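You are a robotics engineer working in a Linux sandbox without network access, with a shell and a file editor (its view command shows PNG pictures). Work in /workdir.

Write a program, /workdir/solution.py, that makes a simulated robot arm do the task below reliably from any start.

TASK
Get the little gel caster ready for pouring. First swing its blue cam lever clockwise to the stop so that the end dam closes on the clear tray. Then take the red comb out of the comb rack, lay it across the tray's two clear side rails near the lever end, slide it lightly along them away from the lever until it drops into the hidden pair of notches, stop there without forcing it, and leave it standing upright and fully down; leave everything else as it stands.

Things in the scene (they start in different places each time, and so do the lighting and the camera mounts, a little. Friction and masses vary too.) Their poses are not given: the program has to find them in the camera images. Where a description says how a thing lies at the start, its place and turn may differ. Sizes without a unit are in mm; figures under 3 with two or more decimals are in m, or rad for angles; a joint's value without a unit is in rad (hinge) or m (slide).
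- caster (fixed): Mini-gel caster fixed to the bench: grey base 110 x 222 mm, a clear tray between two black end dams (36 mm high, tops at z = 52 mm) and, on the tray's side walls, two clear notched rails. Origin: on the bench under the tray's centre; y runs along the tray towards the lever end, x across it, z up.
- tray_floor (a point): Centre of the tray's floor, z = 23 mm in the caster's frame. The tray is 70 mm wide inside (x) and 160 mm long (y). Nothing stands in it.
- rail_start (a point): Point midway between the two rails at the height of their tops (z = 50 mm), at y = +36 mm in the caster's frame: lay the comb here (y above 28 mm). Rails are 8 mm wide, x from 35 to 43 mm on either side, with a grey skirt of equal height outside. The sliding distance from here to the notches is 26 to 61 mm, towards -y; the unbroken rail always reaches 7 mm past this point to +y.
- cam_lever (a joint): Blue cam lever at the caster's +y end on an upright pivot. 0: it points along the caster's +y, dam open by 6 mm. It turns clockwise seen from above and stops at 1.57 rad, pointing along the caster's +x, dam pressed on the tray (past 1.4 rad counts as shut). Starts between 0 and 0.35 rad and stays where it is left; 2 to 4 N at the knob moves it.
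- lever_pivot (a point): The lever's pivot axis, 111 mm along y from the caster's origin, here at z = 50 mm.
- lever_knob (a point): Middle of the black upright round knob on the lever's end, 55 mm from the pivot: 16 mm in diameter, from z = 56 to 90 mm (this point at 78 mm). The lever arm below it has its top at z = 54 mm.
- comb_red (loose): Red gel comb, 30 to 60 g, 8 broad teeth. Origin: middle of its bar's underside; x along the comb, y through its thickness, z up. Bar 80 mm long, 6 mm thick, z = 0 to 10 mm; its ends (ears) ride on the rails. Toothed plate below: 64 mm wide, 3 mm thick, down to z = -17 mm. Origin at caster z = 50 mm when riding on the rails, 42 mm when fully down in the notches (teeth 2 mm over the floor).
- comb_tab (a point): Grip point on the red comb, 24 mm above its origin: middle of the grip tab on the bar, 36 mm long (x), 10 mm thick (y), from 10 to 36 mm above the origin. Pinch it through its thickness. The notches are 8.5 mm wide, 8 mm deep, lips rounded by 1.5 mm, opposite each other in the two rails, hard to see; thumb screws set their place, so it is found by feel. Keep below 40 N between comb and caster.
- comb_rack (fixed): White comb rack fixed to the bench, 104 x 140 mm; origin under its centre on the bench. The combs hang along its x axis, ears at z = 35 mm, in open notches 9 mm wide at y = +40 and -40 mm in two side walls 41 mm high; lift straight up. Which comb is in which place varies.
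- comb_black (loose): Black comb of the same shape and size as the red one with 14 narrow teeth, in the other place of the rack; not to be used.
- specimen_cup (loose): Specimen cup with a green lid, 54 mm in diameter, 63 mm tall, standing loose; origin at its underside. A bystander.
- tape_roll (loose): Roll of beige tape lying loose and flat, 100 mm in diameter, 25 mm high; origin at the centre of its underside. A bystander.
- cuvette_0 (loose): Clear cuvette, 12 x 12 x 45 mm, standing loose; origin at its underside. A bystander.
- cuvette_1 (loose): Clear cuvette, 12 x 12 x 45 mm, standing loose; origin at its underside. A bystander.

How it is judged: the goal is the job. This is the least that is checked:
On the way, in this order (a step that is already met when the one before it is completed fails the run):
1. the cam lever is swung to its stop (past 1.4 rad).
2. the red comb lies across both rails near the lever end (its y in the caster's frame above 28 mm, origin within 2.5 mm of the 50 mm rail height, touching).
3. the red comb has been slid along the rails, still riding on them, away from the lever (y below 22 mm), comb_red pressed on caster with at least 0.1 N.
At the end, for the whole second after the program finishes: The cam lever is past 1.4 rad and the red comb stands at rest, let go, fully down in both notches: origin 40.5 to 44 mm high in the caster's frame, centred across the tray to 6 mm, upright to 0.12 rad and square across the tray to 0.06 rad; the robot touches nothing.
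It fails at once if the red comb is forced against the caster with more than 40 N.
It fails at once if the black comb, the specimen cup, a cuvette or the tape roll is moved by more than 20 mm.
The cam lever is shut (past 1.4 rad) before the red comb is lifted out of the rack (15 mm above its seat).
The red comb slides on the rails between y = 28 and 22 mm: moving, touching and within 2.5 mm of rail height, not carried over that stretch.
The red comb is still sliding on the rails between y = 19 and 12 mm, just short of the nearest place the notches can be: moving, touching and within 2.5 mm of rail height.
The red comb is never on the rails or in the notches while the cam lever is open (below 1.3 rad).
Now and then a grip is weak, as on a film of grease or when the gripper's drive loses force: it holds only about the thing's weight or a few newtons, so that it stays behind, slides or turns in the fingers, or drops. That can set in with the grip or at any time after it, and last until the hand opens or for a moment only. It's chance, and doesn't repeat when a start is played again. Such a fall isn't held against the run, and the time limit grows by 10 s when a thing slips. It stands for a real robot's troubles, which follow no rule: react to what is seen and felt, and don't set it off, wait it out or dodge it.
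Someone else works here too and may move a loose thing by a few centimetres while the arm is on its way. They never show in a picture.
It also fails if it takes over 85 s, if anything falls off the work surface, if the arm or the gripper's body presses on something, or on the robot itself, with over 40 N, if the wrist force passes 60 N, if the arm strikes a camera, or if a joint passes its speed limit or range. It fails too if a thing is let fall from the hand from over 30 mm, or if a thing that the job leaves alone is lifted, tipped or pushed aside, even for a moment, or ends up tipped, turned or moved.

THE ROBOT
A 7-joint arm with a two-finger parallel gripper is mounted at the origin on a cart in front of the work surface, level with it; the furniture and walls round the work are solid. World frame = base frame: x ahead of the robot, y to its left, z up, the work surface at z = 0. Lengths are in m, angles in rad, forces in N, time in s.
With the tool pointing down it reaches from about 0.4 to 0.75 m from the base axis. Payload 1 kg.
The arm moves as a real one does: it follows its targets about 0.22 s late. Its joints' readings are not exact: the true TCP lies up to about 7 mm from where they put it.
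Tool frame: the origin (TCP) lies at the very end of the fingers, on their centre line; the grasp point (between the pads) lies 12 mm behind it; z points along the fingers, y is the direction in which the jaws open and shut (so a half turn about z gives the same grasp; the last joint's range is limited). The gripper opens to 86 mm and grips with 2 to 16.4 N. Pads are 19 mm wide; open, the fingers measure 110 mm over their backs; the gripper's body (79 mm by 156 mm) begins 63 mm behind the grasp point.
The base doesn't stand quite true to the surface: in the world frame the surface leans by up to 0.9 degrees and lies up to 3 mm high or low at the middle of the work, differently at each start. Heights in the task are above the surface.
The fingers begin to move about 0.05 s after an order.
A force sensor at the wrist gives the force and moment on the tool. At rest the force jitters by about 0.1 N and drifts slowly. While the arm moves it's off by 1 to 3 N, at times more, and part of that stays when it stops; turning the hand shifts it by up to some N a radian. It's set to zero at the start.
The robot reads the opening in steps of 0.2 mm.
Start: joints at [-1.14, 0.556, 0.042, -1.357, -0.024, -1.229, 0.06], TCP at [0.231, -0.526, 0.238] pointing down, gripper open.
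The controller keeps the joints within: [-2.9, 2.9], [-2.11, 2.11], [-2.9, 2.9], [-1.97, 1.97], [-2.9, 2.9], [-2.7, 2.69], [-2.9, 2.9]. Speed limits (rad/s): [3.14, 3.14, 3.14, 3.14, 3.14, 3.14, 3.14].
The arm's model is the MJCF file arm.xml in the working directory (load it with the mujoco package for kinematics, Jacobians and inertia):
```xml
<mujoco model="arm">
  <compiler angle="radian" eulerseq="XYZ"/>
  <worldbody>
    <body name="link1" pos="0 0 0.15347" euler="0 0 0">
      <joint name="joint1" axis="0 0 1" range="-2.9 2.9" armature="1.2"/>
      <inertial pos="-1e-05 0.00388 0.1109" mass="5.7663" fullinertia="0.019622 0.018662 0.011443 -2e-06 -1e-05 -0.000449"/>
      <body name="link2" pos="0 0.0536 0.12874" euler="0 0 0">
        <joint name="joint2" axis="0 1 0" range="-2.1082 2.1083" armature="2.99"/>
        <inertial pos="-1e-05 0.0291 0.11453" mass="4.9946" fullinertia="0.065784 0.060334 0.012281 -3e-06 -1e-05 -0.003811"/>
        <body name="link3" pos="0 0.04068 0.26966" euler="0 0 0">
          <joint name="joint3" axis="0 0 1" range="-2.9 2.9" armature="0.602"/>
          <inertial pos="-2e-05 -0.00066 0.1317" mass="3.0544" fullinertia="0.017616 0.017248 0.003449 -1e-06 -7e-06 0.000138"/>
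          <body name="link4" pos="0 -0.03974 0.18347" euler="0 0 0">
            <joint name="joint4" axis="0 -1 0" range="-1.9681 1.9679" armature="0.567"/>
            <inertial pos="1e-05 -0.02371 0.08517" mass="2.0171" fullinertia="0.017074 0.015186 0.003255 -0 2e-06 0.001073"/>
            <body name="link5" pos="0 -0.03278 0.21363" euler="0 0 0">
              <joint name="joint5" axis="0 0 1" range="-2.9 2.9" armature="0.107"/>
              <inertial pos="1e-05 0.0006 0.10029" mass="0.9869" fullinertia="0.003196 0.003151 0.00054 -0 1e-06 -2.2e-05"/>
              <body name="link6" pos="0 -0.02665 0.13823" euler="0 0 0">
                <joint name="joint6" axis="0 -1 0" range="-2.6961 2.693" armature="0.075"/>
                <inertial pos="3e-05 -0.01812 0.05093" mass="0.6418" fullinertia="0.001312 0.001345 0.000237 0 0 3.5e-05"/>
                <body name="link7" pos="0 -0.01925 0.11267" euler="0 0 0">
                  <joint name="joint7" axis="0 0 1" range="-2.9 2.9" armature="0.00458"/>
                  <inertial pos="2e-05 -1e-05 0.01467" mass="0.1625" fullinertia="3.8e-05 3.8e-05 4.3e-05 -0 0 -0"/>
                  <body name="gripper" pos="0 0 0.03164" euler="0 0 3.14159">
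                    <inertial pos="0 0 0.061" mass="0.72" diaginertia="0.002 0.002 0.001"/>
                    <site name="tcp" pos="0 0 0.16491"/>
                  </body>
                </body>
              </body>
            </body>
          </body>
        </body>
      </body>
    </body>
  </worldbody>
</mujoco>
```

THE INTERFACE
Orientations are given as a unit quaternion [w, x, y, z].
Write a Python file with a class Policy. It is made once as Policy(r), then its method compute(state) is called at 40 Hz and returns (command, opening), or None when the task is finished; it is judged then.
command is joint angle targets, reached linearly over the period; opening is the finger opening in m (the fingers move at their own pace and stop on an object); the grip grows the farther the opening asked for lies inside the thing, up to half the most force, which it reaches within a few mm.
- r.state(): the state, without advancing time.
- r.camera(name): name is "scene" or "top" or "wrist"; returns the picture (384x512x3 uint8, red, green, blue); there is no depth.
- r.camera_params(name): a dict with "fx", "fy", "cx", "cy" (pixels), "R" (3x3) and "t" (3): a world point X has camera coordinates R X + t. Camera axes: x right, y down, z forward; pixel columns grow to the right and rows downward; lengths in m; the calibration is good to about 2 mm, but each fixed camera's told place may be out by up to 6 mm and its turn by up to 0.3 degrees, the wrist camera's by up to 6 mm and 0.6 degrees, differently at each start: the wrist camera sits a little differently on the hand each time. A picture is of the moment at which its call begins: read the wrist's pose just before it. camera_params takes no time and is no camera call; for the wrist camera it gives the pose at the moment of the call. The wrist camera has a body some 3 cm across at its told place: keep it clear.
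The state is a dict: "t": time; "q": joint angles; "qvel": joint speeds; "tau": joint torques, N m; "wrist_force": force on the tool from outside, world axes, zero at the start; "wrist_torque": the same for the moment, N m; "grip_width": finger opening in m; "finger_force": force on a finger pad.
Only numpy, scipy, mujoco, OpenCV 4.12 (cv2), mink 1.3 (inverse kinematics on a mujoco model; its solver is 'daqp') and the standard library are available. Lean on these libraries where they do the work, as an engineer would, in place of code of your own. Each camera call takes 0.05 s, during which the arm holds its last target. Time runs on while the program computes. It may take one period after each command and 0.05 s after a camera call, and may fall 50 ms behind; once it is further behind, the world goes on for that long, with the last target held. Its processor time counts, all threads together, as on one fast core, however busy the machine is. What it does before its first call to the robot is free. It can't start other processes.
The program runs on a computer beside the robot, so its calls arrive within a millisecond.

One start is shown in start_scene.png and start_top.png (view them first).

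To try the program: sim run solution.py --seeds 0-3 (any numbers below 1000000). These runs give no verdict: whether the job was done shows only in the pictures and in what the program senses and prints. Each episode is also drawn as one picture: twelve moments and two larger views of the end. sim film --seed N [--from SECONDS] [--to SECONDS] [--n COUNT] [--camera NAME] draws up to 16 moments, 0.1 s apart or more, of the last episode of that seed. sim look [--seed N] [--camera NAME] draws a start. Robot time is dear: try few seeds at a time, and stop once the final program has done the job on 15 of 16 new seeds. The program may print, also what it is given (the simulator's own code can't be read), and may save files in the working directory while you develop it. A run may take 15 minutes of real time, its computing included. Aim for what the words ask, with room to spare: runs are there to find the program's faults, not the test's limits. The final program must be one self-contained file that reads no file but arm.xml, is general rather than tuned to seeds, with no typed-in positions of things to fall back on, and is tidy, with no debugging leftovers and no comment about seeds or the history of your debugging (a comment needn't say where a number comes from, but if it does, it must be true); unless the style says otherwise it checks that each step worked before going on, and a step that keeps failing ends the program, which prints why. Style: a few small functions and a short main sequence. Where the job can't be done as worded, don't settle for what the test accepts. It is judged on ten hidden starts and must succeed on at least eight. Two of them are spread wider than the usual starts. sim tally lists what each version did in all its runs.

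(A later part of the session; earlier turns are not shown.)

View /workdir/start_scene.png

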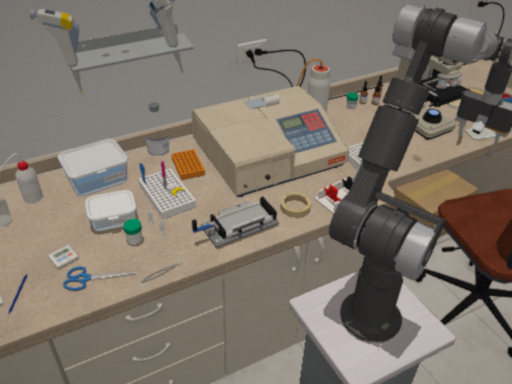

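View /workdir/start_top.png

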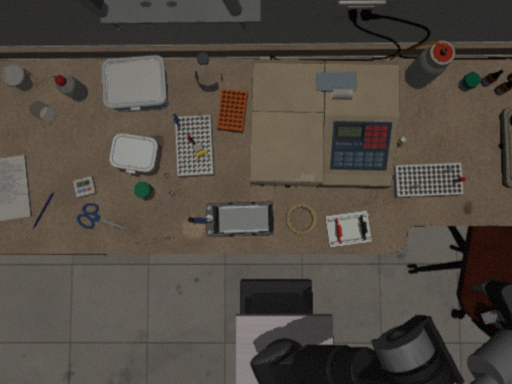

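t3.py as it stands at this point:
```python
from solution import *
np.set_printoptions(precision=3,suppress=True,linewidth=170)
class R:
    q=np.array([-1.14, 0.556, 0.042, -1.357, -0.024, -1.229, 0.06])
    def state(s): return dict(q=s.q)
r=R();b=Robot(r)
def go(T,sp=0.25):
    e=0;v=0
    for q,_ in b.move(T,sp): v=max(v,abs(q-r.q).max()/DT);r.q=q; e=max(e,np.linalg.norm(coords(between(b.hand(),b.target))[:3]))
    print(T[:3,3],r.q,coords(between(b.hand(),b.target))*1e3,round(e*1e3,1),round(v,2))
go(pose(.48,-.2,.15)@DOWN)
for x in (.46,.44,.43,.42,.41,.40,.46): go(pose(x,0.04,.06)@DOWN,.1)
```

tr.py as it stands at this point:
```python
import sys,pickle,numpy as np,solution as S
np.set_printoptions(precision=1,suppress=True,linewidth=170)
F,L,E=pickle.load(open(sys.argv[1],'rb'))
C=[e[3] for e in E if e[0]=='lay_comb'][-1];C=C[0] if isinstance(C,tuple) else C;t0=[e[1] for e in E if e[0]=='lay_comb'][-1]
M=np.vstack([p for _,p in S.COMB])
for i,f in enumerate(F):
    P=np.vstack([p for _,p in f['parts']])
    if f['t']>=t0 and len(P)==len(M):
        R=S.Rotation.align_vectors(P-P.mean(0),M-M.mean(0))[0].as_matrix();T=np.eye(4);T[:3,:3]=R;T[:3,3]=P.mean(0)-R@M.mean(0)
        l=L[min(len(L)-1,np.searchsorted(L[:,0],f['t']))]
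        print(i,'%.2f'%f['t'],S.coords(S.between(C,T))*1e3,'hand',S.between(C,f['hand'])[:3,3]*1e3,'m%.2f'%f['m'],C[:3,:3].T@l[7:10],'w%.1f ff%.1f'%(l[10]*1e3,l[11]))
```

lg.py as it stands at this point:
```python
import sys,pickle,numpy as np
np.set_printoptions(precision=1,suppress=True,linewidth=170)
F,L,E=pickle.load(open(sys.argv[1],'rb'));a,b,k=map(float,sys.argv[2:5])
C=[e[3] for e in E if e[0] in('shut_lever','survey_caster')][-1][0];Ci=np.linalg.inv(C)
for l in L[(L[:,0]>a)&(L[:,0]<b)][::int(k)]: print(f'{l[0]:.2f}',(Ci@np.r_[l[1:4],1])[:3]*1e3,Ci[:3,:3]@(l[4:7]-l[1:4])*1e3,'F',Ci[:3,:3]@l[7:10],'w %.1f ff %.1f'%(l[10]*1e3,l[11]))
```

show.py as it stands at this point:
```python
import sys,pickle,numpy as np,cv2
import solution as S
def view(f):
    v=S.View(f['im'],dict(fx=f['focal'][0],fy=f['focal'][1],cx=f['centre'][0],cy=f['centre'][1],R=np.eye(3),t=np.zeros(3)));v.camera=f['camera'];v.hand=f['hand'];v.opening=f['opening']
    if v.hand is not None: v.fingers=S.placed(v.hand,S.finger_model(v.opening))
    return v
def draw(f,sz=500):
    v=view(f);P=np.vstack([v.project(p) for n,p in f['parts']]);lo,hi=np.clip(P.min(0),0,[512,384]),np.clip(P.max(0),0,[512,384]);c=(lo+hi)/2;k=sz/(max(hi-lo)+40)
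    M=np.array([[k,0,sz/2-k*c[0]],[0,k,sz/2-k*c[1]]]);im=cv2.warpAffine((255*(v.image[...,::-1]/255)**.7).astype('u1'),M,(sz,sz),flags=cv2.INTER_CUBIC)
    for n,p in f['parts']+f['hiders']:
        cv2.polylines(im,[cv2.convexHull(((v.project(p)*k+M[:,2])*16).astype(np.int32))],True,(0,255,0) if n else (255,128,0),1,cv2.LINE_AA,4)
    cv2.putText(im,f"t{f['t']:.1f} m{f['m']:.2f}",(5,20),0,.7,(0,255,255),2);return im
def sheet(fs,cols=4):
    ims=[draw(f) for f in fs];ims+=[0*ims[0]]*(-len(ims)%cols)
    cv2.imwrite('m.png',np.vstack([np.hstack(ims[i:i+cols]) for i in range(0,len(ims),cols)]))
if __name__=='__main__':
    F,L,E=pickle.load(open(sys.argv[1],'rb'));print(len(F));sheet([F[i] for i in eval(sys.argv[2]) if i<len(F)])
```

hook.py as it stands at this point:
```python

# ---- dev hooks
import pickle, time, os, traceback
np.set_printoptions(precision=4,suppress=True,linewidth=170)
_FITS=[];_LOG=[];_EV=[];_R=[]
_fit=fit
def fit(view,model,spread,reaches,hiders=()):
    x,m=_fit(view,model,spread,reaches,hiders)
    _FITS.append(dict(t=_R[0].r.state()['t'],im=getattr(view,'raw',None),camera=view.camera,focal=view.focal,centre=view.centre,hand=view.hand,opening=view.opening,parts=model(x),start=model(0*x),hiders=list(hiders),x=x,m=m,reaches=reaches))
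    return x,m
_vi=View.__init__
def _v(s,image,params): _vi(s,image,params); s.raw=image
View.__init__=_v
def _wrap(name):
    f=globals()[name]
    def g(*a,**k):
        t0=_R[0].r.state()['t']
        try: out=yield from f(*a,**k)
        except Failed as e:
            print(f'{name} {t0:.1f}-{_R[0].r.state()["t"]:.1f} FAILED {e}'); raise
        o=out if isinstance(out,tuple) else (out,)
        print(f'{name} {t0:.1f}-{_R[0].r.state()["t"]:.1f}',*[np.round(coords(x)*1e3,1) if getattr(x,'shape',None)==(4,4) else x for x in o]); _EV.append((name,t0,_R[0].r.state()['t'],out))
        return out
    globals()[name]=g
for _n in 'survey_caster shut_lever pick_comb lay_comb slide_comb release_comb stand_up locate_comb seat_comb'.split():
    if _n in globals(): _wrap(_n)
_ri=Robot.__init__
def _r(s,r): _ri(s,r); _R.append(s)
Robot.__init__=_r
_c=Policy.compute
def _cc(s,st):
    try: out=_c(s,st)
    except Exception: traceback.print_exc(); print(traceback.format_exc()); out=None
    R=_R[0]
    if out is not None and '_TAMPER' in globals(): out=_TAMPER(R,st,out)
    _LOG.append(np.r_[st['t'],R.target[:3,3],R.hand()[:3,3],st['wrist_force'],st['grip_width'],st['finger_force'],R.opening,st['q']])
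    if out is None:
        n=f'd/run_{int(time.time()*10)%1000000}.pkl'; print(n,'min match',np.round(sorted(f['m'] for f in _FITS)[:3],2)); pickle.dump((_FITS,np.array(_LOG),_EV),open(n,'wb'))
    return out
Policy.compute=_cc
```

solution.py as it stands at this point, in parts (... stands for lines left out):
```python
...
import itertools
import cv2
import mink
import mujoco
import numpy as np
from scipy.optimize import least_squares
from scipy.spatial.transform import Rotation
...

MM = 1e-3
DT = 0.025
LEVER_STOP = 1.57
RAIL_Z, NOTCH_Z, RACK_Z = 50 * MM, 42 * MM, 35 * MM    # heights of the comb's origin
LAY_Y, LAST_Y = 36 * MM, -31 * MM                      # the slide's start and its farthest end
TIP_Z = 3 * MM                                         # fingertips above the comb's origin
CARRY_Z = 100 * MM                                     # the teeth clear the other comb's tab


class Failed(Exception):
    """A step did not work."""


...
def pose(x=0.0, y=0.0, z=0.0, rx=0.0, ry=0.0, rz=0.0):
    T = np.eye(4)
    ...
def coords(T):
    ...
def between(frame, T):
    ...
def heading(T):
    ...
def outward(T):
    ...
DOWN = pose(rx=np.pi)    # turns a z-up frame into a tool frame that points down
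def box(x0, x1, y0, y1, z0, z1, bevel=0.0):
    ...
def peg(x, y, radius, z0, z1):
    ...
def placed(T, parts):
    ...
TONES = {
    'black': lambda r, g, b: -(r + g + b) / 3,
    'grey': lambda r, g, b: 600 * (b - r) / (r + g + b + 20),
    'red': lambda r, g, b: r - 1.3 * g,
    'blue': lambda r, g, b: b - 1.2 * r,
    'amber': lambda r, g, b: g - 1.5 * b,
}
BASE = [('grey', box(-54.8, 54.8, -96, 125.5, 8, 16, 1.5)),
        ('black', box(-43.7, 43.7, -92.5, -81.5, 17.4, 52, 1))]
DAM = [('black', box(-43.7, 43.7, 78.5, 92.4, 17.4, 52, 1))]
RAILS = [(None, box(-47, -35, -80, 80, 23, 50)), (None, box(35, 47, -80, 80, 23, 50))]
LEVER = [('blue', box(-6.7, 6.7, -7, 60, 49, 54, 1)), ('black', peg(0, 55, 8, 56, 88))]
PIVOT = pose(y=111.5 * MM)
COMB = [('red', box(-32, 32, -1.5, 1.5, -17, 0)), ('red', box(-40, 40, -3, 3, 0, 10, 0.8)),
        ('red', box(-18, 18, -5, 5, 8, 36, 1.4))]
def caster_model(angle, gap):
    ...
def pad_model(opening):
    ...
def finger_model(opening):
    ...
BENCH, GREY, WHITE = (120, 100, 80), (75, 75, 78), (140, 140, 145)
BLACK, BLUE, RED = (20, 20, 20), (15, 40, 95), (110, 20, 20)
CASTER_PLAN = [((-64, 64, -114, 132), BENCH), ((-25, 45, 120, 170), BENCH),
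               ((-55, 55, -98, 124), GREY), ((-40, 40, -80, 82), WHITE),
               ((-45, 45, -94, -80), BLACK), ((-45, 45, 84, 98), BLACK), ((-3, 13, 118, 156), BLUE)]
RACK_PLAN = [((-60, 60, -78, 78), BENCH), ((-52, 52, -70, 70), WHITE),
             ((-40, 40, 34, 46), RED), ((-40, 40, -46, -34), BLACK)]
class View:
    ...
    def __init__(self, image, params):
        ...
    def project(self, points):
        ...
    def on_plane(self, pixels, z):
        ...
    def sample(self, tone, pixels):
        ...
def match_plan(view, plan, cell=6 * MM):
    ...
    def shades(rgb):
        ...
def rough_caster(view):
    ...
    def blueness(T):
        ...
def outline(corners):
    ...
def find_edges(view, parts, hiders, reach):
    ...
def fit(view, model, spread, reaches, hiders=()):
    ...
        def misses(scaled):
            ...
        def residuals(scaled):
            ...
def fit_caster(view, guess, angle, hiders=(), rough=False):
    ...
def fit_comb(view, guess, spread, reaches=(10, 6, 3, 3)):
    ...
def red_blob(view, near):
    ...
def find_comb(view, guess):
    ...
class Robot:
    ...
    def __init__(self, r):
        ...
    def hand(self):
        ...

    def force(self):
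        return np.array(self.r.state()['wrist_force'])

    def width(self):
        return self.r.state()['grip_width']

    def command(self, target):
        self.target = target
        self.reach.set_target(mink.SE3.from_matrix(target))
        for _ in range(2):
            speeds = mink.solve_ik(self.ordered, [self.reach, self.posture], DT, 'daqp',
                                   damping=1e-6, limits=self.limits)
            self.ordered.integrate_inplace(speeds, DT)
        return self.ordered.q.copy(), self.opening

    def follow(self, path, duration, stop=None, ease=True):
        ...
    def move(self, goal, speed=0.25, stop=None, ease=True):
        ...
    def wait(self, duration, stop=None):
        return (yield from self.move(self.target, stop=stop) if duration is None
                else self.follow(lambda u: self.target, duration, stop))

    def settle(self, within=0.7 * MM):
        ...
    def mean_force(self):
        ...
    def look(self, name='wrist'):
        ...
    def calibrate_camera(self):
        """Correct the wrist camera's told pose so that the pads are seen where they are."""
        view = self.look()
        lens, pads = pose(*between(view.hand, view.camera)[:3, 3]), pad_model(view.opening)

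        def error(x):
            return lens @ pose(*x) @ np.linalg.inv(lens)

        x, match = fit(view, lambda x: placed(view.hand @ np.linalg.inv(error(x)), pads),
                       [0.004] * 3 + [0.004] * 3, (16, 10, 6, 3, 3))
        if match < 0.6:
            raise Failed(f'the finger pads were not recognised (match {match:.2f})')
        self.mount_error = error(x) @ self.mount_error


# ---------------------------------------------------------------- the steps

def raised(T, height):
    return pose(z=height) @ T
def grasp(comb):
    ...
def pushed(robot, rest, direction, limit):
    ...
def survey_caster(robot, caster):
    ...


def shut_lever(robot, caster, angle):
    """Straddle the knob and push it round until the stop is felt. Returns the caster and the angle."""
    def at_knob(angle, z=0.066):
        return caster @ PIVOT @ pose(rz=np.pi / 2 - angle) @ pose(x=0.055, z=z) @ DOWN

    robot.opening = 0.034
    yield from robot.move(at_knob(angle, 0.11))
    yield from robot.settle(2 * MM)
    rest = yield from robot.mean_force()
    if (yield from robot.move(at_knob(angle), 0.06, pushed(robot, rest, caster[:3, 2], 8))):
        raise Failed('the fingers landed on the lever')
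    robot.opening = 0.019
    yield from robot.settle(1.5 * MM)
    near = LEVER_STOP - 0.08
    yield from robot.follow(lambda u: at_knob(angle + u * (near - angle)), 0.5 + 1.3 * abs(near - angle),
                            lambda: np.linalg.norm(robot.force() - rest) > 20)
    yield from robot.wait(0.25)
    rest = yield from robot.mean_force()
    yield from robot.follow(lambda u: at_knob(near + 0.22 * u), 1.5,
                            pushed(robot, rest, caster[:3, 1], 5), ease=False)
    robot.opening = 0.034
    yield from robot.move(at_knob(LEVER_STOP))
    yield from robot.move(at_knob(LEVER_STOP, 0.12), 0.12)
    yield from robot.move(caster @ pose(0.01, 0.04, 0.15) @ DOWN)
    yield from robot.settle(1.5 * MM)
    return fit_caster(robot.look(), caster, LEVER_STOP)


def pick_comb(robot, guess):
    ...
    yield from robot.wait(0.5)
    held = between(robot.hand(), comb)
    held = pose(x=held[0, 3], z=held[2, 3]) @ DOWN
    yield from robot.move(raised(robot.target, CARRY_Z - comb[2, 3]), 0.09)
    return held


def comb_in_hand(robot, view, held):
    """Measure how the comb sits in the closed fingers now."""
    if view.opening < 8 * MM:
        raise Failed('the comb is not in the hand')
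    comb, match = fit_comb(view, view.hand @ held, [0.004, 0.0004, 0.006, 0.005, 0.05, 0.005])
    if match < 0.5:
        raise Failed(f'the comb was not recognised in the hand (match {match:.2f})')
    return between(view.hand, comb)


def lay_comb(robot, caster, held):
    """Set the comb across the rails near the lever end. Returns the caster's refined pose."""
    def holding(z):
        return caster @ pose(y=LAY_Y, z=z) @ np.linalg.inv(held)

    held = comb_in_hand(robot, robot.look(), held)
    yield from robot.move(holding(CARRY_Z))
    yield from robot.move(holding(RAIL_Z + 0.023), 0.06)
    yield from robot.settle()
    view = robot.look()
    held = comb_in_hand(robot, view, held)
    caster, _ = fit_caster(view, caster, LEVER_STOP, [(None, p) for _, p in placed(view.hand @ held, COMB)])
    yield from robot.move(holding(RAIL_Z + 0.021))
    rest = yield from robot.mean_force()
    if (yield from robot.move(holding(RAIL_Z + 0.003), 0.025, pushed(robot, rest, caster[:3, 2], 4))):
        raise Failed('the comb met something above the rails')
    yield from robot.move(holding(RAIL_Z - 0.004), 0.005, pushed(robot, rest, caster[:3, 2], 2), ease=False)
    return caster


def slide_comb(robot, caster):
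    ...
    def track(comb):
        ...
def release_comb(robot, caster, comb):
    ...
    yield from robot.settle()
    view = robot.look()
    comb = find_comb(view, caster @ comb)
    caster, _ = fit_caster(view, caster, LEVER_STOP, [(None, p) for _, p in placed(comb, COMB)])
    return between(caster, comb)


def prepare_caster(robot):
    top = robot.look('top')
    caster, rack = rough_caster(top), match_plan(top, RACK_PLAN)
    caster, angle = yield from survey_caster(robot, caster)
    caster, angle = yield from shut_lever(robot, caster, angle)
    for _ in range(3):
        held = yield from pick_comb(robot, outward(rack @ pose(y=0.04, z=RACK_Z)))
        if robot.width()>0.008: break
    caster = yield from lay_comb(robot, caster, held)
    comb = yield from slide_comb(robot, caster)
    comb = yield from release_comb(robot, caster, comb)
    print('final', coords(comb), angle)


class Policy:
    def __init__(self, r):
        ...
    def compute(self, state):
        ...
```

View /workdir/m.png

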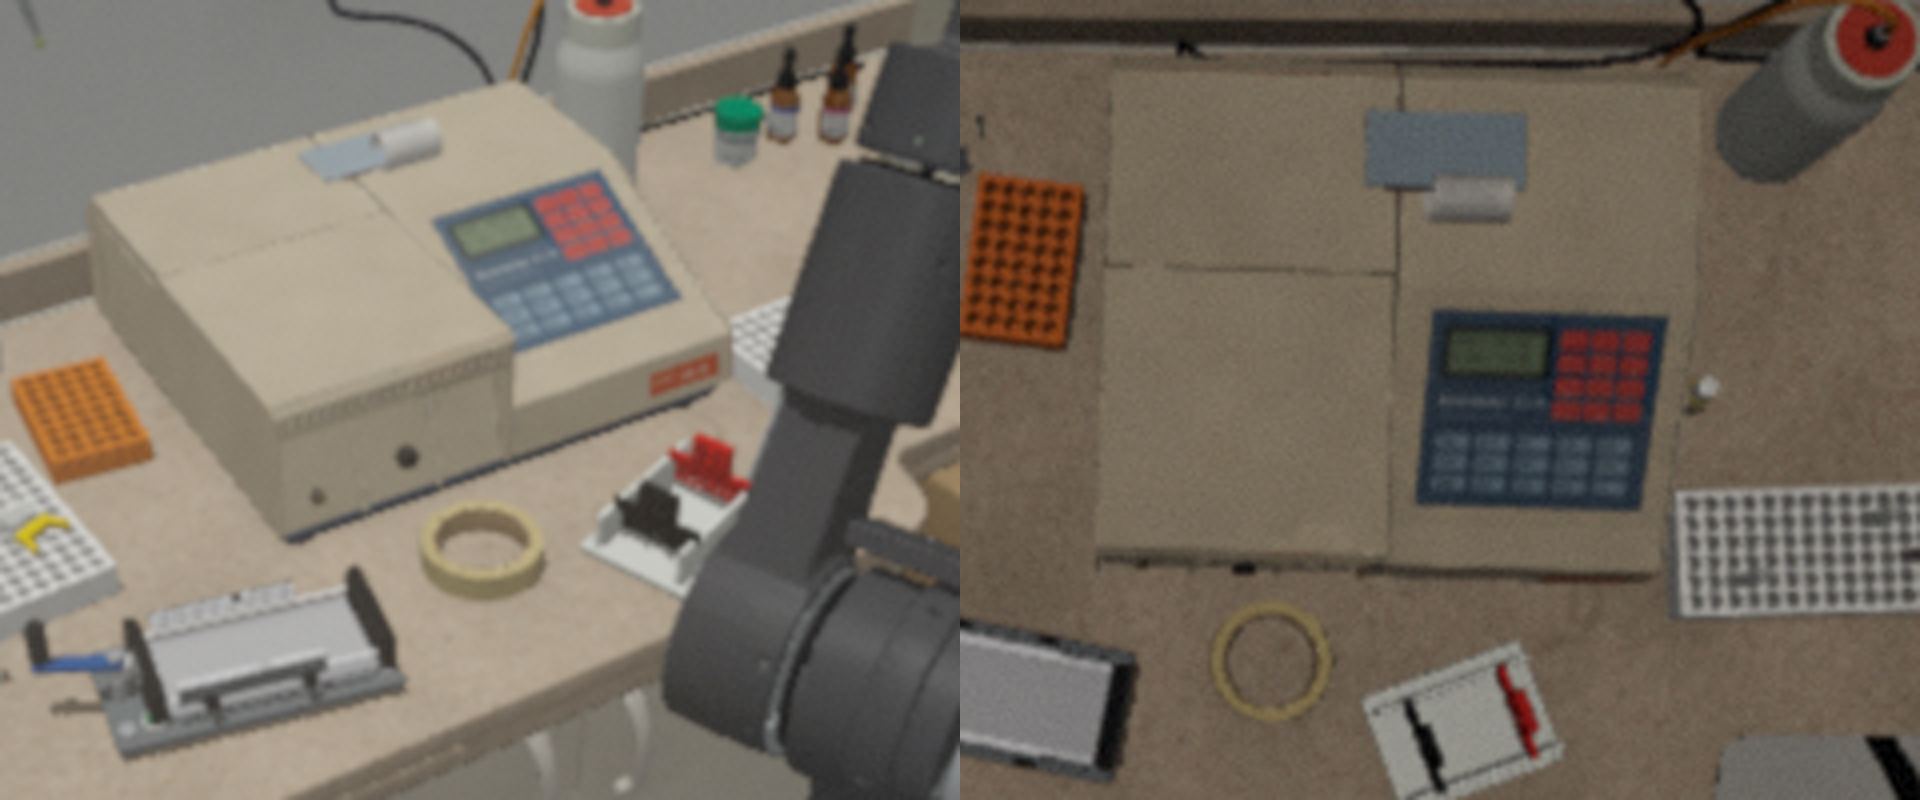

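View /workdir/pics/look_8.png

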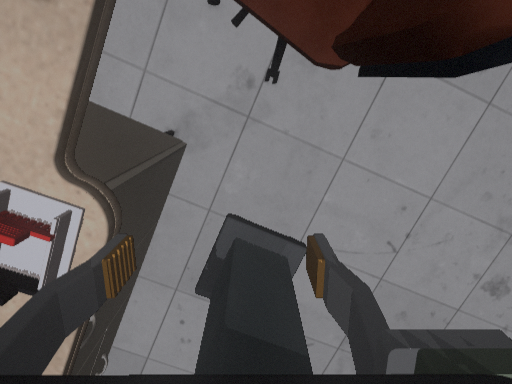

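```bash
cd /workdir; python -c "
import pickle,cv2,numpy as np
S,L=pickle.load(open('d/p1.pkl','rb'))
def P(c): return np.array([[c['fx'],0,c['cx']],[0,c['fy'],c['cy']],[0,0,1]])@np.c_[c['R'],c['t']]
for n,a,b in [('L front top',(280,415),(1100,545)),('mid front top',(512,335),(1388,552)),('R front top',(727,322),(1655,570)),('keypad top R',(603,172),(1665,318)),('back L',(95,200),(1115,72))]:
  X=cv2.triangulatePoints(P(S[1]['cam']),P(S[0]['cam']),np.array(a)/4+[160,60],(np.array(b)-[960,0])/4+[220,40]);print(n,(X[:3]/X[3]).ravel().round(3))
import glob,solution as Z
for f in sorted(glob.glob('d/drop_*')):
  V,c,r,fr=pickle.load(open(f,'rb'));print(Z.coords(c).round(3),Z.coords(r).round(3))
"
cat > t3.py <<'E'
from solution import *
np.set_printoptions(precision=2,suppress=True,linewidth=170)
class R:
    def state(s): return dict(q=s.q)
def go(T,sp=0.25):
    e=0;v=0
    for q,_ in b.move(T,sp): v=max(v,abs(q-r.q).max()/DT);r.q=q; e=max(e,np.linalg.norm(coords(between(b.hand(),b.target))[:3]))
    for q,_ in b.wait(.3): r.q=q
    return r.q,coords(between(b.hand(),b.target))*1e3,round(e*1e3,1),round(v,2)
for h in range(-180,181,30):
    r=R();r.q=np.array([-1.14, 0.556, 0.042, -1.357, -0.024, -1.229, 0.06]);b=Robot(r)
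    go(pose(.47,-.1,.15)@DOWN); go(pose(.46,-.1,.1,rz=np.radians(h*.99))@DOWN)
    print(h,*go(pose(.46,-.1,.01,rz=np.radians(h))@pose(ry=.4)@DOWN))
for y in (0.1,.2,.3):
  for x in (.42,.46):
    r=R();r.q=np.array([-1.14, 0.556, 0.042, -1.357, -0.024, -1.229, 0.06]);b=Robot(r)
    go(pose(.47,-.1,.15)@DOWN); go(pose(.46,-.1,.15,rz=1.57)@DOWN)
    print(x,y,*go(pose(x,y,.08,rz=1.57)@pose(ry=-1.17)@DOWN))
E
python t3.py
```

```text
L front top [0.58  0.095 0.141]
mid front top [ 0.576 -0.119  0.139]
R front top [ 0.569 -0.339  0.075]
keypad top R [ 0.755 -0.333  0.134]
back L [0.941 0.086 0.146]
[ 0.492  0.206  0.     0.     0.    -0.209] [ 0.42  -0.202  0.    -0.    -0.    -3.142]
[ 0.438  0.14   0.     0.     0.    -0.105] [ 0.444 -0.25   0.    -0.    -0.    -2.723]
[ 0.456  0.2    0.     0.     0.    -0.105] [ 0.468 -0.148  0.     0.     0.     0.628]
[ 0.468  0.194  0.     0.     0.    -0.105] [ 0.462 -0.292  0.    -0.    -0.    -2.932]
[0.456 0.14  0.    0.    0.    0.105] [ 0.426 -0.196  0.     0.     0.     3.037]
[0.468 0.188 0.    0.    0.    0.   ] [ 0.444 -0.214  0.    -0.    -0.    -2.827]
[0.462 0.14  0.    0.    0.    0.   ] [ 0.444 -0.316  0.     0.     0.     2.827]
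-180 [ 0.04  0.8  -0.5  -1.95  1.42 -0.45  1.57] [ 22.01   5.77   1.82   6.55 -38.03   0.24] 48.8 2.2
-150 [-0.21  0.77 -0.32 -1.95  1.26 -0.57  1.07] [ 3.63  4.86  0.73  6.67 -6.63  0.28] 40.9 2.2
-120 [-0.56  0.71  0.17 -1.95  0.59 -0.53  1.15] [ 0.    0.08  0.01  0.13 -0.05  0.  ] 9.4 2.2
-90 [-0.6   0.76  0.29 -1.82  0.26 -0.75  0.99] [-0.    0.    0.    0.02 -0.02  0.  ] 0.0 1.55
-60 [-0.45  0.83  0.18 -1.64  0.16 -0.98  0.63] [-0.   -0.    0.    0.01 -0.01  0.  ] 0.0 1.08
-30 [-0.29  0.89  0.1  -1.54  0.05 -1.1   0.28] [-0. -0.  0.  0. -0.  0.] 0.1 1.3
0 [-0.14  0.91  0.01 -1.53 -0.06 -1.11 -0.09] [-0.  0.  0. -0. -0. -0.] 0.1 1.39
30 [ 0.03  0.9  -0.09 -1.6  -0.17 -0.99 -0.45] [-0.    0.    0.   -0.01 -0.   -0.  ] 0.0 1.29
60 [ 0.19  0.88 -0.22 -1.74 -0.25 -0.76 -0.81] [-0.   -0.    0.   -0.02 -0.01 -0.  ] 0.0 1.41
90 [ 0.36  0.89 -0.39 -1.9  -0.23 -0.44 -1.26] [-0.   -0.01 -0.   -0.02 -0.03 -0.  ] 0.1 2.06
120 [ 0.47  0.95 -0.61 -1.95  0.6  -0.21 -2.55] [ 0.12 -0.22 -0.04 -0.28 -0.14 -0.  ] 16.1 2.2
150 [ 0.26  0.82 -0.38 -1.95  0.32 -0.13 -2.88] [ 37.38 -29.71  -6.33 -53.15 -41.81 -10.11] 48.2 2.2
180 [-0.14  0.76  0.03 -1.95 -0.36 -0.15 -2.88] [  94.47   -8.46  -36.44  -63.73 -102.34  -24.15] 101.5 2.2
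0.42 0.1 [-0.75  0.92  0.49 -1.94  0.82 -1.04 -2.59] [ 0.02 -0.    0.02 -0.05  0.01 -0.  ] 0.0 1.24
0.46 0.1 [-0.72  0.94  0.52 -1.83  0.79 -1.07 -2.5 ] [ 0.02 -0.    0.02 -0.05  0.01 -0.  ] 0.0 1.2
0.42 0.2 [-0.36  0.91  0.2  -1.95  1.16 -1.11 -2.78] [ 0.03 -0.08  0.04 -0.16 -0.01 -0.  ] 0.1 1.77
0.46 0.2 [-0.62  0.94  0.62 -1.93  0.92 -0.87 -2.52] [ 0.02 -0.02  0.03 -0.08  0.01 -0.  ] 0.0 1.26
0.42 0.3 [-0.09  0.92  0.13 -1.95  1.41 -1.1  -2.82] [ 0.02 -0.12  0.04 -0.23  0.   -0.  ] 0.1 1.69
0.46 0.3 [-0.45  0.95  0.66 -1.95  1.11 -0.74 -2.58] [ 0.02 -0.05  0.03 -0.14  0.02 -0.  ] 0.1 1.18
```

```bash
cd /workdir; python - <<'E'
s=open('solution.py').read()
s=s.replace("""        x, match = fit(view, lambda x: placed(view.hand @ np.linalg.inv(error(x)), pads),
                       [0.004] * 3 + [0.004] * 3, (16, 10, 6, 3, 3))
        if match < 0.6:
            raise Failed(f'the finger pads were not recognised (match {match:.2f})')
        self.mount_error = error(x) @ self.mount_error
""","""        def seen(x):
            return placed(view.hand @ np.linalg.inv(error(x)), pads)

        def amber(x):
            inside = [(corners + corners.mean(0)) / 2 for _, corners in seen(x)]
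            return view.sample('amber', view.project(np.array(inside))).sum()

        shifts = itertools.product(np.arange(-10, 11, 2) * MM, repeat=2)
        start = max((np.r_[shift, 0, 0, 0, 0] for shift in shifts), key=amber)
        x, match = fit(view, lambda x: seen(start + x), [0.004] * 6, (10, 8, 5, 3, 3))
        if match < 0.6:
            raise Failed(f'the finger pads were not recognised (match {match:.2f})')
        self.mount_error = error(start + x) @ self.mount_error
""")
s=s.replace("""        return (yield from self.move(self.target, stop=stop) if duration is None
                else self.follow(lambda u: self.target, duration, stop))""","""        return (yield from self.follow(lambda u: self.target, duration, stop))""")
s=s.replace("""    def command(self, target):""","""    def pinch(self):
        return self.r.state()['finger_force']

    def command(self, target):""")
a=s.index("    robot.opening = 0.0\n    yield from robot.wait(0.5)"); b=s.index("def comb_in_hand")
s=s[:a]+'''    robot.opening = 0.0
    yield from robot.wait(0.4)
    held = between(robot.hand(), comb)
    held = pose(x=held[0, 3], z=held[2, 3]) @ DOWN
    if (yield from robot.move(raised(robot.target, CARRY_Z - comb[2, 3]), 0.1, lambda: robot.pinch() < 4)):
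        raise Failed('the grip is weak')
    return held


'''+s[b:]
s=s.replace("""    yield from robot.move(holding(CARRY_Z))
    yield from robot.move(holding(RAIL_Z + 0.023), 0.06)
    yield from robot.settle()
""","""    if (yield from robot.move(holding(RAIL_Z + 0.023), stop=lambda: robot.width() < 8 * MM)):
        raise Failed('the comb fell out of the hand')
    yield from robot.settle(1.5 * MM)
""").replace("CARRY_Z = 100","CARRY_Z = 108")
a=s.index("def prepare_caster"); b=s.index("class Policy")
s=s[:a]+'''def let_go(robot):
    """Set down whatever is still in the hand, open it and rise."""
    if robot.opening == 0:
        rest = yield from robot.mean_force()
        touching = pushed(robot, rest, [0, 0, 1], 2.5)
        yield from robot.move(raised(robot.target, 0.03 - robot.target[2, 3]), 0.03,
                              lambda: touching() or robot.width() < 8 * MM, ease=False)
    robot.opening = 0.036
    yield from robot.wait(0.3)
    yield from robot.move(raised(robot.target, 0.12 - robot.target[2, 3]), 0.1)


def prepare_caster(robot):
    top = robot.look('top')
    caster, rack = rough_caster(top), match_plan(top, RACK_PLAN)
    caster, angle = yield from survey_caster(robot, caster)
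    caster, angle = yield from shut_lever(robot, caster, angle)
    for _ in range(3):
        try:
            held = yield from pick_comb(robot, outward(rack @ pose(y=0.04, z=RACK_Z)))
            caster = yield from lay_comb(robot, caster, held)
            comb = yield from slide_comb(robot, caster)
            comb = yield from release_comb(robot, caster, comb)
            return
        except Failed as why:
            yield from let_go(robot)


'''+s[b:]
open('solution.py','w').write(s)
h=open('hook.py').read()
h=h.replace("        n=f'd/run_{int(time.time()*10)%1000000}.pkl';","""        L=np.array(_LOG); g=(L[:,12]==0)&(L[:,10]<0.05); st_=np.where(g&(L[:,11]>7))[0]
        if len(st_):
            w=g&(L[:,11]<7)&(np.convolve(L[:,11]>7,np.ones(40))[:len(L)]>0)&(np.arange(len(L))>st_[0])
            print('grip at',L[st_[0],0],'weak',[(round(float(l[0]),2),round(float(l[11]),1),round(float(l[10])*1e3,1)) for l in L[w][:24:3]])
        n=f'd/run_{int(time.time()*100)%10000000}.pkl';""")
open('hook.py','w').write(h)
E
cat solution.py hook.py > dev.py; sim run dev.py --seeds 15-22 | grep -v drawn
```

```text
seed 15: ran (34.98 s, 0.38 s of it while the program computed)
  peaks (forces smoothed over 0.04 s; joint_speed as a share of its limit): {'wrist_N': 6.0, 'joint_speed': 0.45}
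  printed:
    survey_caster 0.4-3.3 [ 474.2  127.1   -1.1    5.6    0.1 -178.2] 0.19382964331751054
    shut_lever 3.3-12.0 [ 474.   126.7   -1.6    8.8    0.  -178.7] 1.5705884844435087
    pick_comb 12.0-17.9 [  -0.1    0.     3.2 3141.6    0.     0. ]
    lay_comb 17.9-23.0 [ 474.5  126.6   -1.5   13.9   -0.3 -178.7]
    slide_comb 23.0-32.0 [  0.4 -20.1  40.    8.5   4.7  13.4]
    release_comb 32.0-33.6 [  0.5 -19.9  39.2   3.6   3.7  14.2]
    grip at 16.8917 weak []
    d/run_1559635.pkl min match [0.77 0.82 0.86]
seed 16: ran (34.78 s, 0.36 s of it while the program computed)
  peaks (forces smoothed over 0.04 s; joint_speed as a share of its limit): {'wrist_N': 7.14, 'joint_speed': 0.57}
  printed:
    survey_caster 0.3-3.5 [467.8 194.1   3.4  -5.6  -3.3 -56.2] 0.21633040338665666
    shut_lever 3.5-12.1 [467.6 194.    3.2  -5.3  -3.4 -56.4] 1.565483144795474
    pick_comb 12.1-18.0 [   0.1    0.     3.1 3141.6    0.     0. ]
    lay_comb 18.0-22.4 [467.6 194.1   3.4  -4.   -2.7 -56.4]
    slide_comb 22.4-31.9 [  0.8 -24.1  42.2   3.7   0.1   6.9]
    release_comb 31.9-33.4 [ -0.3 -24.   40.5  -1.3   4.9   8.4]
    grip at 17.0833 weak []
    d/run_1553965.pkl min match [0.78 0.84 0.87]
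seed 17: ran (33.47 s, 0.42 s of it while the program computed)
  peaks (forces smoothed over 0.04 s; joint_speed as a share of its limit): {'wrist_N': 7.02, 'joint_speed': 0.54}
  printed:
    survey_caster 0.4-3.4 [467.8 137.5   2.8  -0.   -8.3 -49.1] 0.06627552938714586
    shut_lever 3.4-12.3 [467.6 137.4   2.3   2.8  -9.  -48.5] 1.5761898770957963
    pick_comb 12.3-18.3 [  -0.2    0.     3.2 3141.6    0.     0. ]
    lay_comb 18.3-22.8 [467.4 137.5   2.4   8.1 -10.1 -49. ]
    slide_comb 22.8-30.6 [  0.2 -11.3  42.   11.5  -0.4  16. ]
    release_comb 30.6-32.1 [ -0.4 -11.2  40.9   4.7   7.7  17.9]
    grip at 17.3167 weak []
    d/run_1550958.pkl min match [0.82 0.85 0.88]
seed 18: ran (31.42 s, 0.35 s of it while the program computed)
  peaks (forces smoothed over 0.04 s; joint_speed as a share of its limit): {'wrist_N': 6.69, 'joint_speed': 0.43}
  printed:
    survey_caster 0.4-3.4 [ 475.2  140.5    2.6    0.   -14.4 -163.2] 0.3249653506724236
    shut_lever 3.4-11.8 [ 475.   140.4    2.3    1.3  -17.8 -162.8] 1.5761552125883678
    pick_comb 11.8-17.5 [  -0.2    0.     3.2 3141.6    0.     0. ]
    lay_comb 17.5-21.7 [ 474.7  140.4    2.4    4.7  -20.6 -163.4]
    slide_comb 21.7-28.6 [-0.4 -5.2 42.3  8.2  1.2  4. ]
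    release_comb 28.6-30.1 [-0.7 -5.2 42.1 -0.6 10.1  6.8]
    grip at 16.625 weak []
    d/run_1551343.pkl min match [0.84 0.85 0.89]
seed 19: ran (30.66 s, 0.26 s of it while the program computed)
  peaks (forces smoothed over 0.04 s; joint_speed as a share of its limit): {'wrist_N': 5.48, 'joint_speed': 0.47}
  printed:
    survey_caster 0.3-3.1 [ 487.9   99.6    1.2   -2.2  -14.5 -174. ] 0.09146005729522796
    shut_lever 3.1-12.0 [ 487.3   99.4    0.4    0.5  -17.8 -173.3] 1.578117748690981
    pick_comb 12.0-17.5 [  -0.1    0.     3.2 3141.6    0.     0. ]
    lay_comb 17.5-21.6 [ 486.7   99.3    0.6    5.1  -21.2 -173.5]
    slide_comb 21.6-27.9 [ 0.4 -0.2 42.3 14.8 -0.9 -2.3]
    release_comb 27.9-29.4 [-0.5 -0.  40.5  5.3 14.1  0.1]
    grip at 16.5333 weak []
    d/run_1558900.pkl min match [0.85 0.85 0.85]
seed 20: ran (34.37 s, 0.44 s of it while the program computed)
  peaks (forces smoothed over 0.04 s; joint_speed as a share of its limit): {'wrist_N': 7.41, 'joint_speed': 0.49}
  printed:
    survey_caster 0.4-3.6 [484.  182.    0.9  -8.3  -8.1  13.9] 0.1347251896202232
    shut_lever 3.6-12.4 [483.9 181.8   0.5  -6.8 -10.   14. ] 1.569431036459631
    pick_comb 12.4-18.0 [  -0.     0.     3.1 3141.6    0.     0. ]
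    lay_comb 18.0-22.2 [484.2 181.6   0.7  -4.9 -11.7  14. ]
    slide_comb 22.2-31.5 [  0.7 -22.3  42.5   7.    2.6   4.5]
    release_comb 31.5-33.0 [ -0.1 -22.4  41.1  -4.5  10.2   7.9]
    grip at 17.125 weak []
    d/run_1558954.pkl min match [0.81 0.84 0.89]
seed 21: ran (31.07 s, 0.29 s of it while the program computed)
  peaks (forces smoothed over 0.04 s; joint_speed as a share of its limit): {'wrist_N': 7.93, 'joint_speed': 0.43}
  printed:
    survey_caster 0.3-3.5 [ 500.9  209.8    2.3   -3.     1.8 -158.2] 0.22632923927645904
    shut_lever 3.5-12.1 [ 500.7  209.8    2.4   -3.3    3.8 -158.7] 1.562100530978286
    pick_comb 12.1-18.4 [   0.     0.     3.2 3141.6    0.     0. ]
    lay_comb 18.4-23.4 [ 500.4  209.9    2.7   -4.8    4.6 -158.3]
    slide_comb 23.4-28.2 [ 0.3 10.3 42.   7.6  3.7 -5.2]
    release_comb 28.2-29.7 [ 0.1  9.9 41.5  0.8  2.2 -3.3]
    grip at 17.5667 weak []
    d/run_1559582.pkl min match [0.85 0.86 0.91]
seed 22: ran (29.51 s, 0.28 s of it while the program computed)
  peaks (forces smoothed over 0.04 s; joint_speed as a share of its limit): {'wrist_N': 7.88, 'joint_speed': 0.57}
  printed:
    survey_caster 0.3-3.3 [462.4 152.5  -0.   -8.9  -6.5  69.4] 0.15640361155065538
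    shut_lever 3.3-12.0 [462.  152.4  -0.4  -7.3  -6.2  69.2] 1.5711940260124782
    pick_comb 12.0-17.5 [   0.1    0.     3.3 3141.6    0.     0. ]
    lay_comb 17.5-21.9 [461.5 152.5  -0.2  -5.   -6.2  69.4]
    slide_comb 21.9-26.6 [ -0.7  10.2  42.2   4.1   0.5 -16.1]
    release_comb 26.6-28.2 [ -0.6  10.1  41.9  -0.3   5.4 -16.7]
    grip at 16.6333 weak []
    d/run_1564147.pkl min match [0.83 0.86 0.89]
8 run
```

```bash
cd /workdir; python tr.py d/run_1559635.pkl | awk 'NR<8||NR%8==0||NR>68'; python lg.py d/run_1559635.pkl 21 23.2 5;  python show.py d/run_1559635.pkl '[0,4,6,7,9,-3,-2,-1]'
```

View /workdir/m.png

```text
5 17.94 [  49.5 -478.9  101.1  -18.3    3.5  219.2] hand [  50.7 -478.9  105.3] m0.94 [-0.9 -0.1  1.9] w9.9 ff8.2
6 20.39 [-0.6 35.4 73.5 -3.7 -0.3 -0.2] hand [ 0.6 35.  77.8] m0.94 [-0.3 -0.3  0.5] w9.9 ff8.2
8 23.32 [ 0.2 36.2 48.   7.3  1.1 -0.1] hand [ 1.3 36.  51.3] m0.96 [-0.8 -0.1  1. ] w10.9 ff0.0
9 23.37 [ 0.4 36.2 48.   7.5  1.5 -0. ] hand [ 1.4 36.  51.3] m0.98 [-0.8 -0.1  1. ] w10.9 ff0.0
10 23.62 [ 0.4 36.2 48.2  7.8  2.6  0.4] hand [ 1.2 35.9 51.4] m0.98 [-0.8 -0.4  1.2] w10.9 ff0.0
11 23.74 [ 0.4 36.1 48.1  7.3  2.9  0.5] hand [ 1.1 35.5 51.4] m0.96 [-0.6 -0.4  1.2] w10.9 ff0.1
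12 23.87 [ 0.3 36.  48.  10.6  3.   1.3] hand [ 1.1 35.2 51.4] m0.96 [-0.7 -0.3  1.1] w10.9 ff0.1
13 23.99 [ 0.5 35.9 48.3 14.3  2.3  1. ] hand [ 1.  35.1 51.4] m0.94 [-0.5 -0.   1.5] w10.9 ff0.1
21 24.99 [ 2.7 26.8 50.6 46.2  0.2 20.7] hand [ 1.3 26.5 51.9] m0.92 [-0.3 -0.2  0.9] w10.9 ff0.1
29 25.99 [ 2.6 19.7 50.5 48.4  0.9 18.7] hand [ 1.3 19.4 52. ] m0.90 [-0.8  0.   1.1] w10.9 ff0.1
37 26.99 [ 2.7 12.4 50.5 46.5 -0.5 19.9] hand [ 1.4 12.1 52. ] m0.92 [-0.4  0.1  1. ] w10.9 ff0.1
45 27.99 [ 2.7  5.2 50.6 46.4 -1.1 19.6] hand [ 1.3  4.9 51.9] m0.92 [-0.6 -0.1  1.3] w10.9 ff0.1
53 28.99 [ 2.6 -1.5 50.6 47.1 -1.5 20.8] hand [ 1.2 -1.8 51.9] m0.92 [-0.8 -0.2  0.8] w10.9 ff0.1
61 29.99 [ 2.6 -8.7 50.5 47.1 -0.8 21.1] hand [ 1.2 -9.1 51.9] m0.94 [-0.7  0.1  1.5] w10.9 ff0.1
69 30.99 [  2.5 -16.1  50.3  45.4  -1.3  17.6] hand [  1.2 -16.4  51.9] m0.94 [-0.7 -0.3  0.8] w10.9 ff0.1
74 31.99 [  0.4 -20.1  40.    8.5   4.7  13.4] hand [  1.3 -20.9  52. ] m0.96 [-0.8 -0.2  1.4] w10.9 ff0.0
75 33.62 [  0.7 -20.1  39.6   6.8   3.3  13.6] hand [ -0.4 -19.7  99.6] m1.00 [-0.6 -0.3  1.3] w40.0 ff0.0
21.02 [ 1.7 35.3 73. ] [0.3 1.4 3.3] F [-0.9 -0.4  0.7] w 9.9 ff 8.2
21.14 [ 1.7 35.3 68.9] [1.3 0.8 6.5] F [-0.8 -0.9  0.4] w 9.9 ff 8.2
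21.27 [ 1.7 35.4 64.3] [1.9 1.1 8.5] F [-0.5 -0.3  1.1] w 9.9 ff 8.2
21.39 [ 1.7 35.4 60.2] [0.6 0.7 8.1] F [-1.1 -0.7  0.9] w 9.9 ff 8.2
21.52 [ 1.7 35.4 57.8] [0.2 0.4 5.9] F [-0.7 -0.1  0.6] w 9.9 ff 8.2
21.64 [ 1.7 35.4 57.2] [-0.1  0.4  2.9] F [-0.6 -0.3  0.4] w 9.9 ff 8.2
21.77 [ 1.7 35.4 56.6] [-0.1  0.3  1.6] F [-0.9 -0.4  0.6] w 9.9 ff 8.2
21.89 [ 1.7 35.4 56. ] [-0.1  0.4  1.3] F [-0.9 -0.2  0.6] w 9.9 ff 8.2
22.02 [ 1.7 35.4 55.4] [-0.1  0.4  1.2] F [-0.6 -0.5  0.7] w 9.9 ff 8.2
22.14 [ 1.7 35.4 54.8] [-0.1  0.4  1.1] F [-0.7 -0.6  0.6] w 9.9 ff 8.2
22.27 [ 1.7 35.4 54.2] [-0.2  0.4  1.1] F [-0.6 -0.7  0.9] w 9.9 ff 8.2
22.39 [ 1.7 35.4 53.5] [-0.1  0.3  1.1] F [-0.5 -0.5  0.9] w 9.9 ff 8.2
22.52 [ 1.7 35.4 52.9] [-0.1  0.3  1.1] F [-0.4 -0.3  1.1] w 9.9 ff 8.2
22.64 [ 1.7 35.4 52.3] [-0.   0.2  1.1] F [-0.7 -0.6  0.7] w 9.9 ff 8.2
22.77 [ 1.7 35.4 51.7] [-0.   0.2  1.1] F [-0.9 -0.4  0.7] w 9.9 ff 8.2
22.89 [ 1.7 35.4 51.1] [0.  0.2 1.2] F [-0.9 -0.3  1.9] w 9.9 ff 8.2
23.02 [ 1.7 35.7 52.2] [ 0.   0.  -0.1] F [-1.6 -0.4  5.1] w 9.9 ff 8.2
23.14 [ 1.7 35.7 52.2] [ 0.  -0.  -0.6] F [-0.9 -0.6  0.9] w 10.8 ff 0.0
77
```

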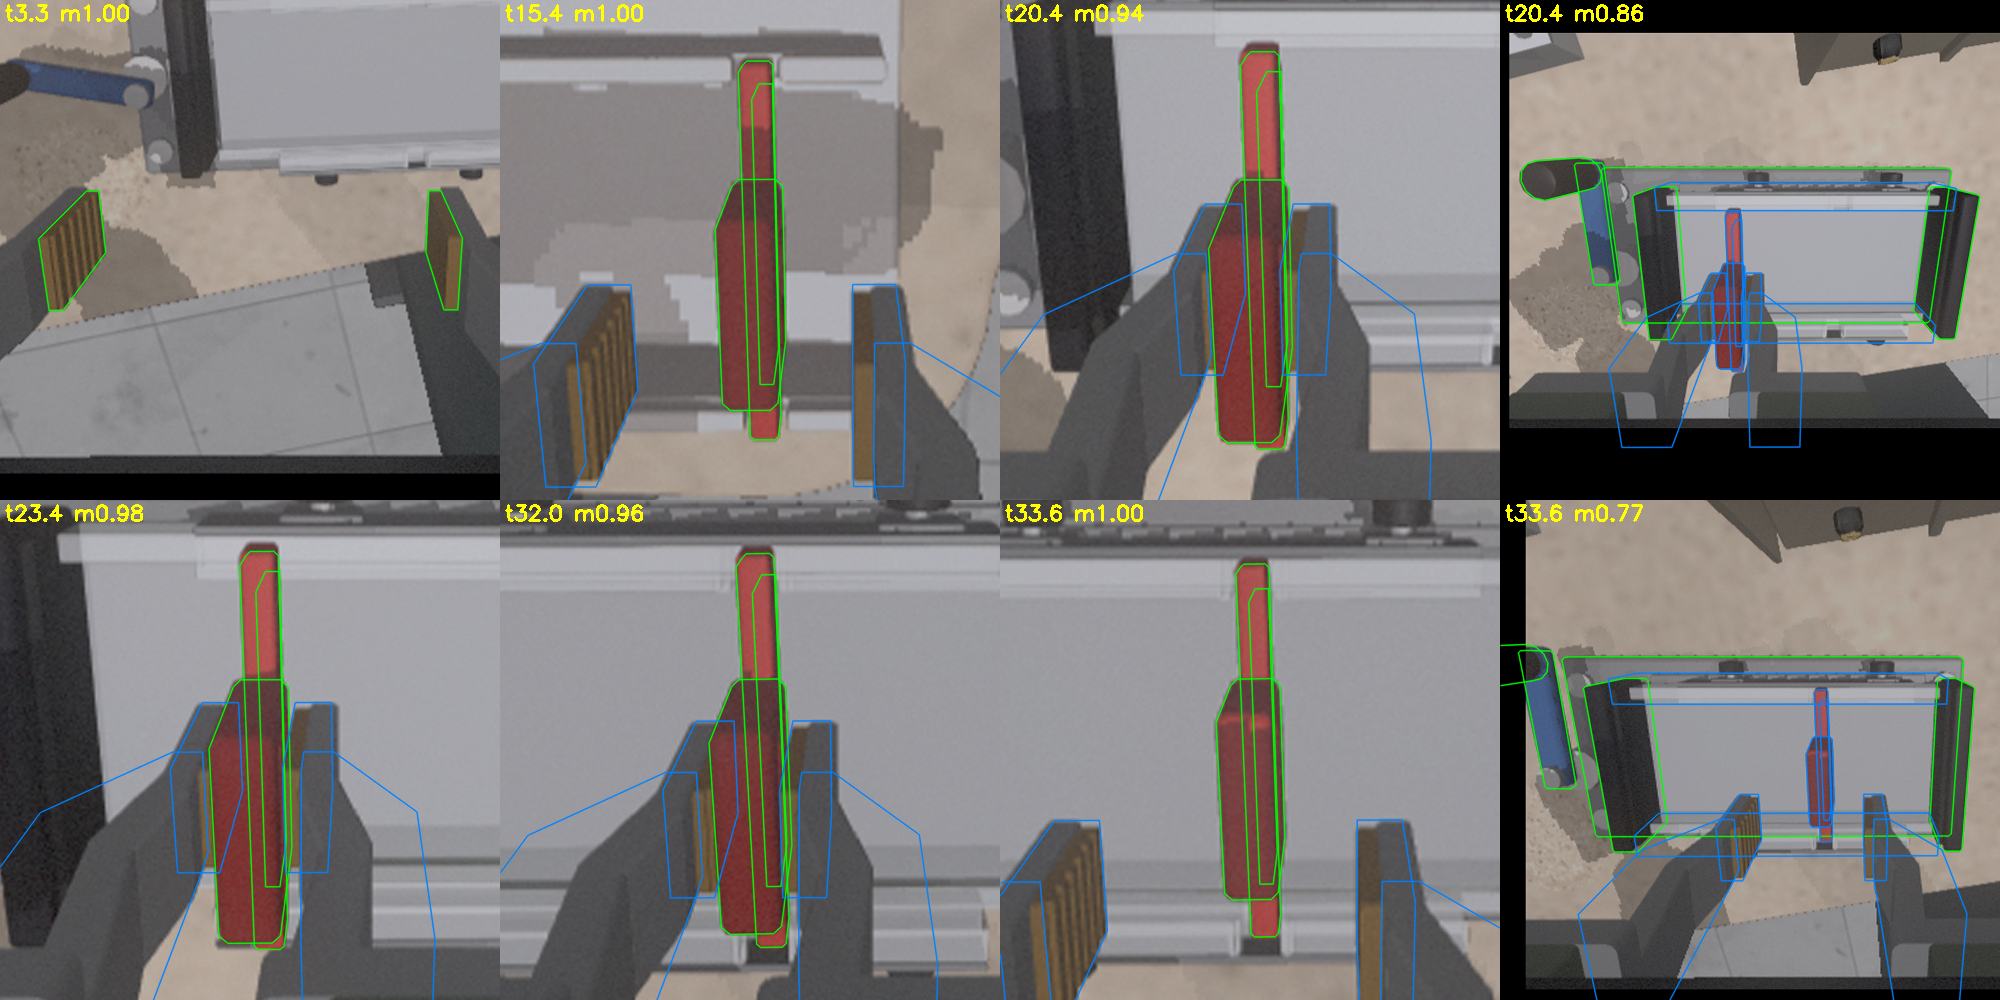

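```bash
cd /workdir; cat > t4.py <<'E'
import glob,pickle,numpy as np,solution as S,show
np.set_printoptions(precision=1,suppress=True,linewidth=170)
M=np.vstack([p for _,p in S.COMB])
def T_of(parts):
    P=np.vstack([p for _,p in parts]);R=S.Rotation.align_vectors(P-P.mean(0),M-M.mean(0))[0].as_matrix();T=np.eye(4);T[:3,:3]=R;T[:3,3]=P.mean(0)-R@M.mean(0);return T
runs=[pickle.load(open(f,'rb')) for f in sorted(glob.glob('d/run_15[15]*.pkl')+glob.glob('d/run_156*'))]
for name,t in [('lin',S.TONES['red'])]+[(c,lambda r,g,b,c=c:300*np.minimum((r-g)/(r+g+10),c)) for c in (1,.4,.33,.27)]:
    S.TONES['red']=t;out=[]
    for F,L,E in runs:
        C=[e[3] for e in E if e[0]=='lay_comb'][-1];row=[]
        for i in (9,25,-3,-2):
            f=F[i];T,m=S.fit_comb(show.view(f),T_of(f['parts']),[.002,.001,.006,.02,.02,.02],(6,3,3));row+=[*S.between(C,T)[[0,2],3]*1e3,m*100]
        out.append(row)
    print(name,'\n',np.mean(out,0),'\n',np.std(out,0))
E
python t4.py
```

```text
lin 
 [  0.1  50.2  96.5   0.9  50.4  96.5  -0.   41.9  96.8  -0.2  41.  100. ] 
 [0.3 0.8 1.8 0.9 0.2 1.8 0.6 0.8 1.1 0.5 0.7 0. ]
1 
 [-0.2 49.8 94.8  0.3 49.6 96.3 -0.4 41.5 96.6 -0.4 40.7 99.7] 
 [0.4 0.5 1.4 1.2 0.8 1.6 1.1 0.7 2.  0.7 0.4 0.5]
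0.4 
 [ 0.1 50.3 95.7  0.5 49.9 97.6 -0.3 41.9 97.3 -0.2 41.4 99.9] 
 [0.8 0.2 1.8 1.2 0.8 1.9 1.  0.7 1.4 0.7 0.6 0.4]
0.33 
 [ 0.2 50.5 96.8  0.6 50.1 97.8 -0.2 42.  97.9 -0.  41.9 99.9] 
 [0.7 0.2 1.1 1.1 0.8 1.7 1.  0.8 1.3 0.7 0.6 0.4]
0.27 
 [ 0.2 50.6 96.4  0.7 50.3 97.8 -0.1 42.2 97.9  0.1 42.2 99.9] 
 [0.7 0.3 1.1 1.1 0.8 2.  1.  0.7 1.6 0.8 0.5 0.4]
```

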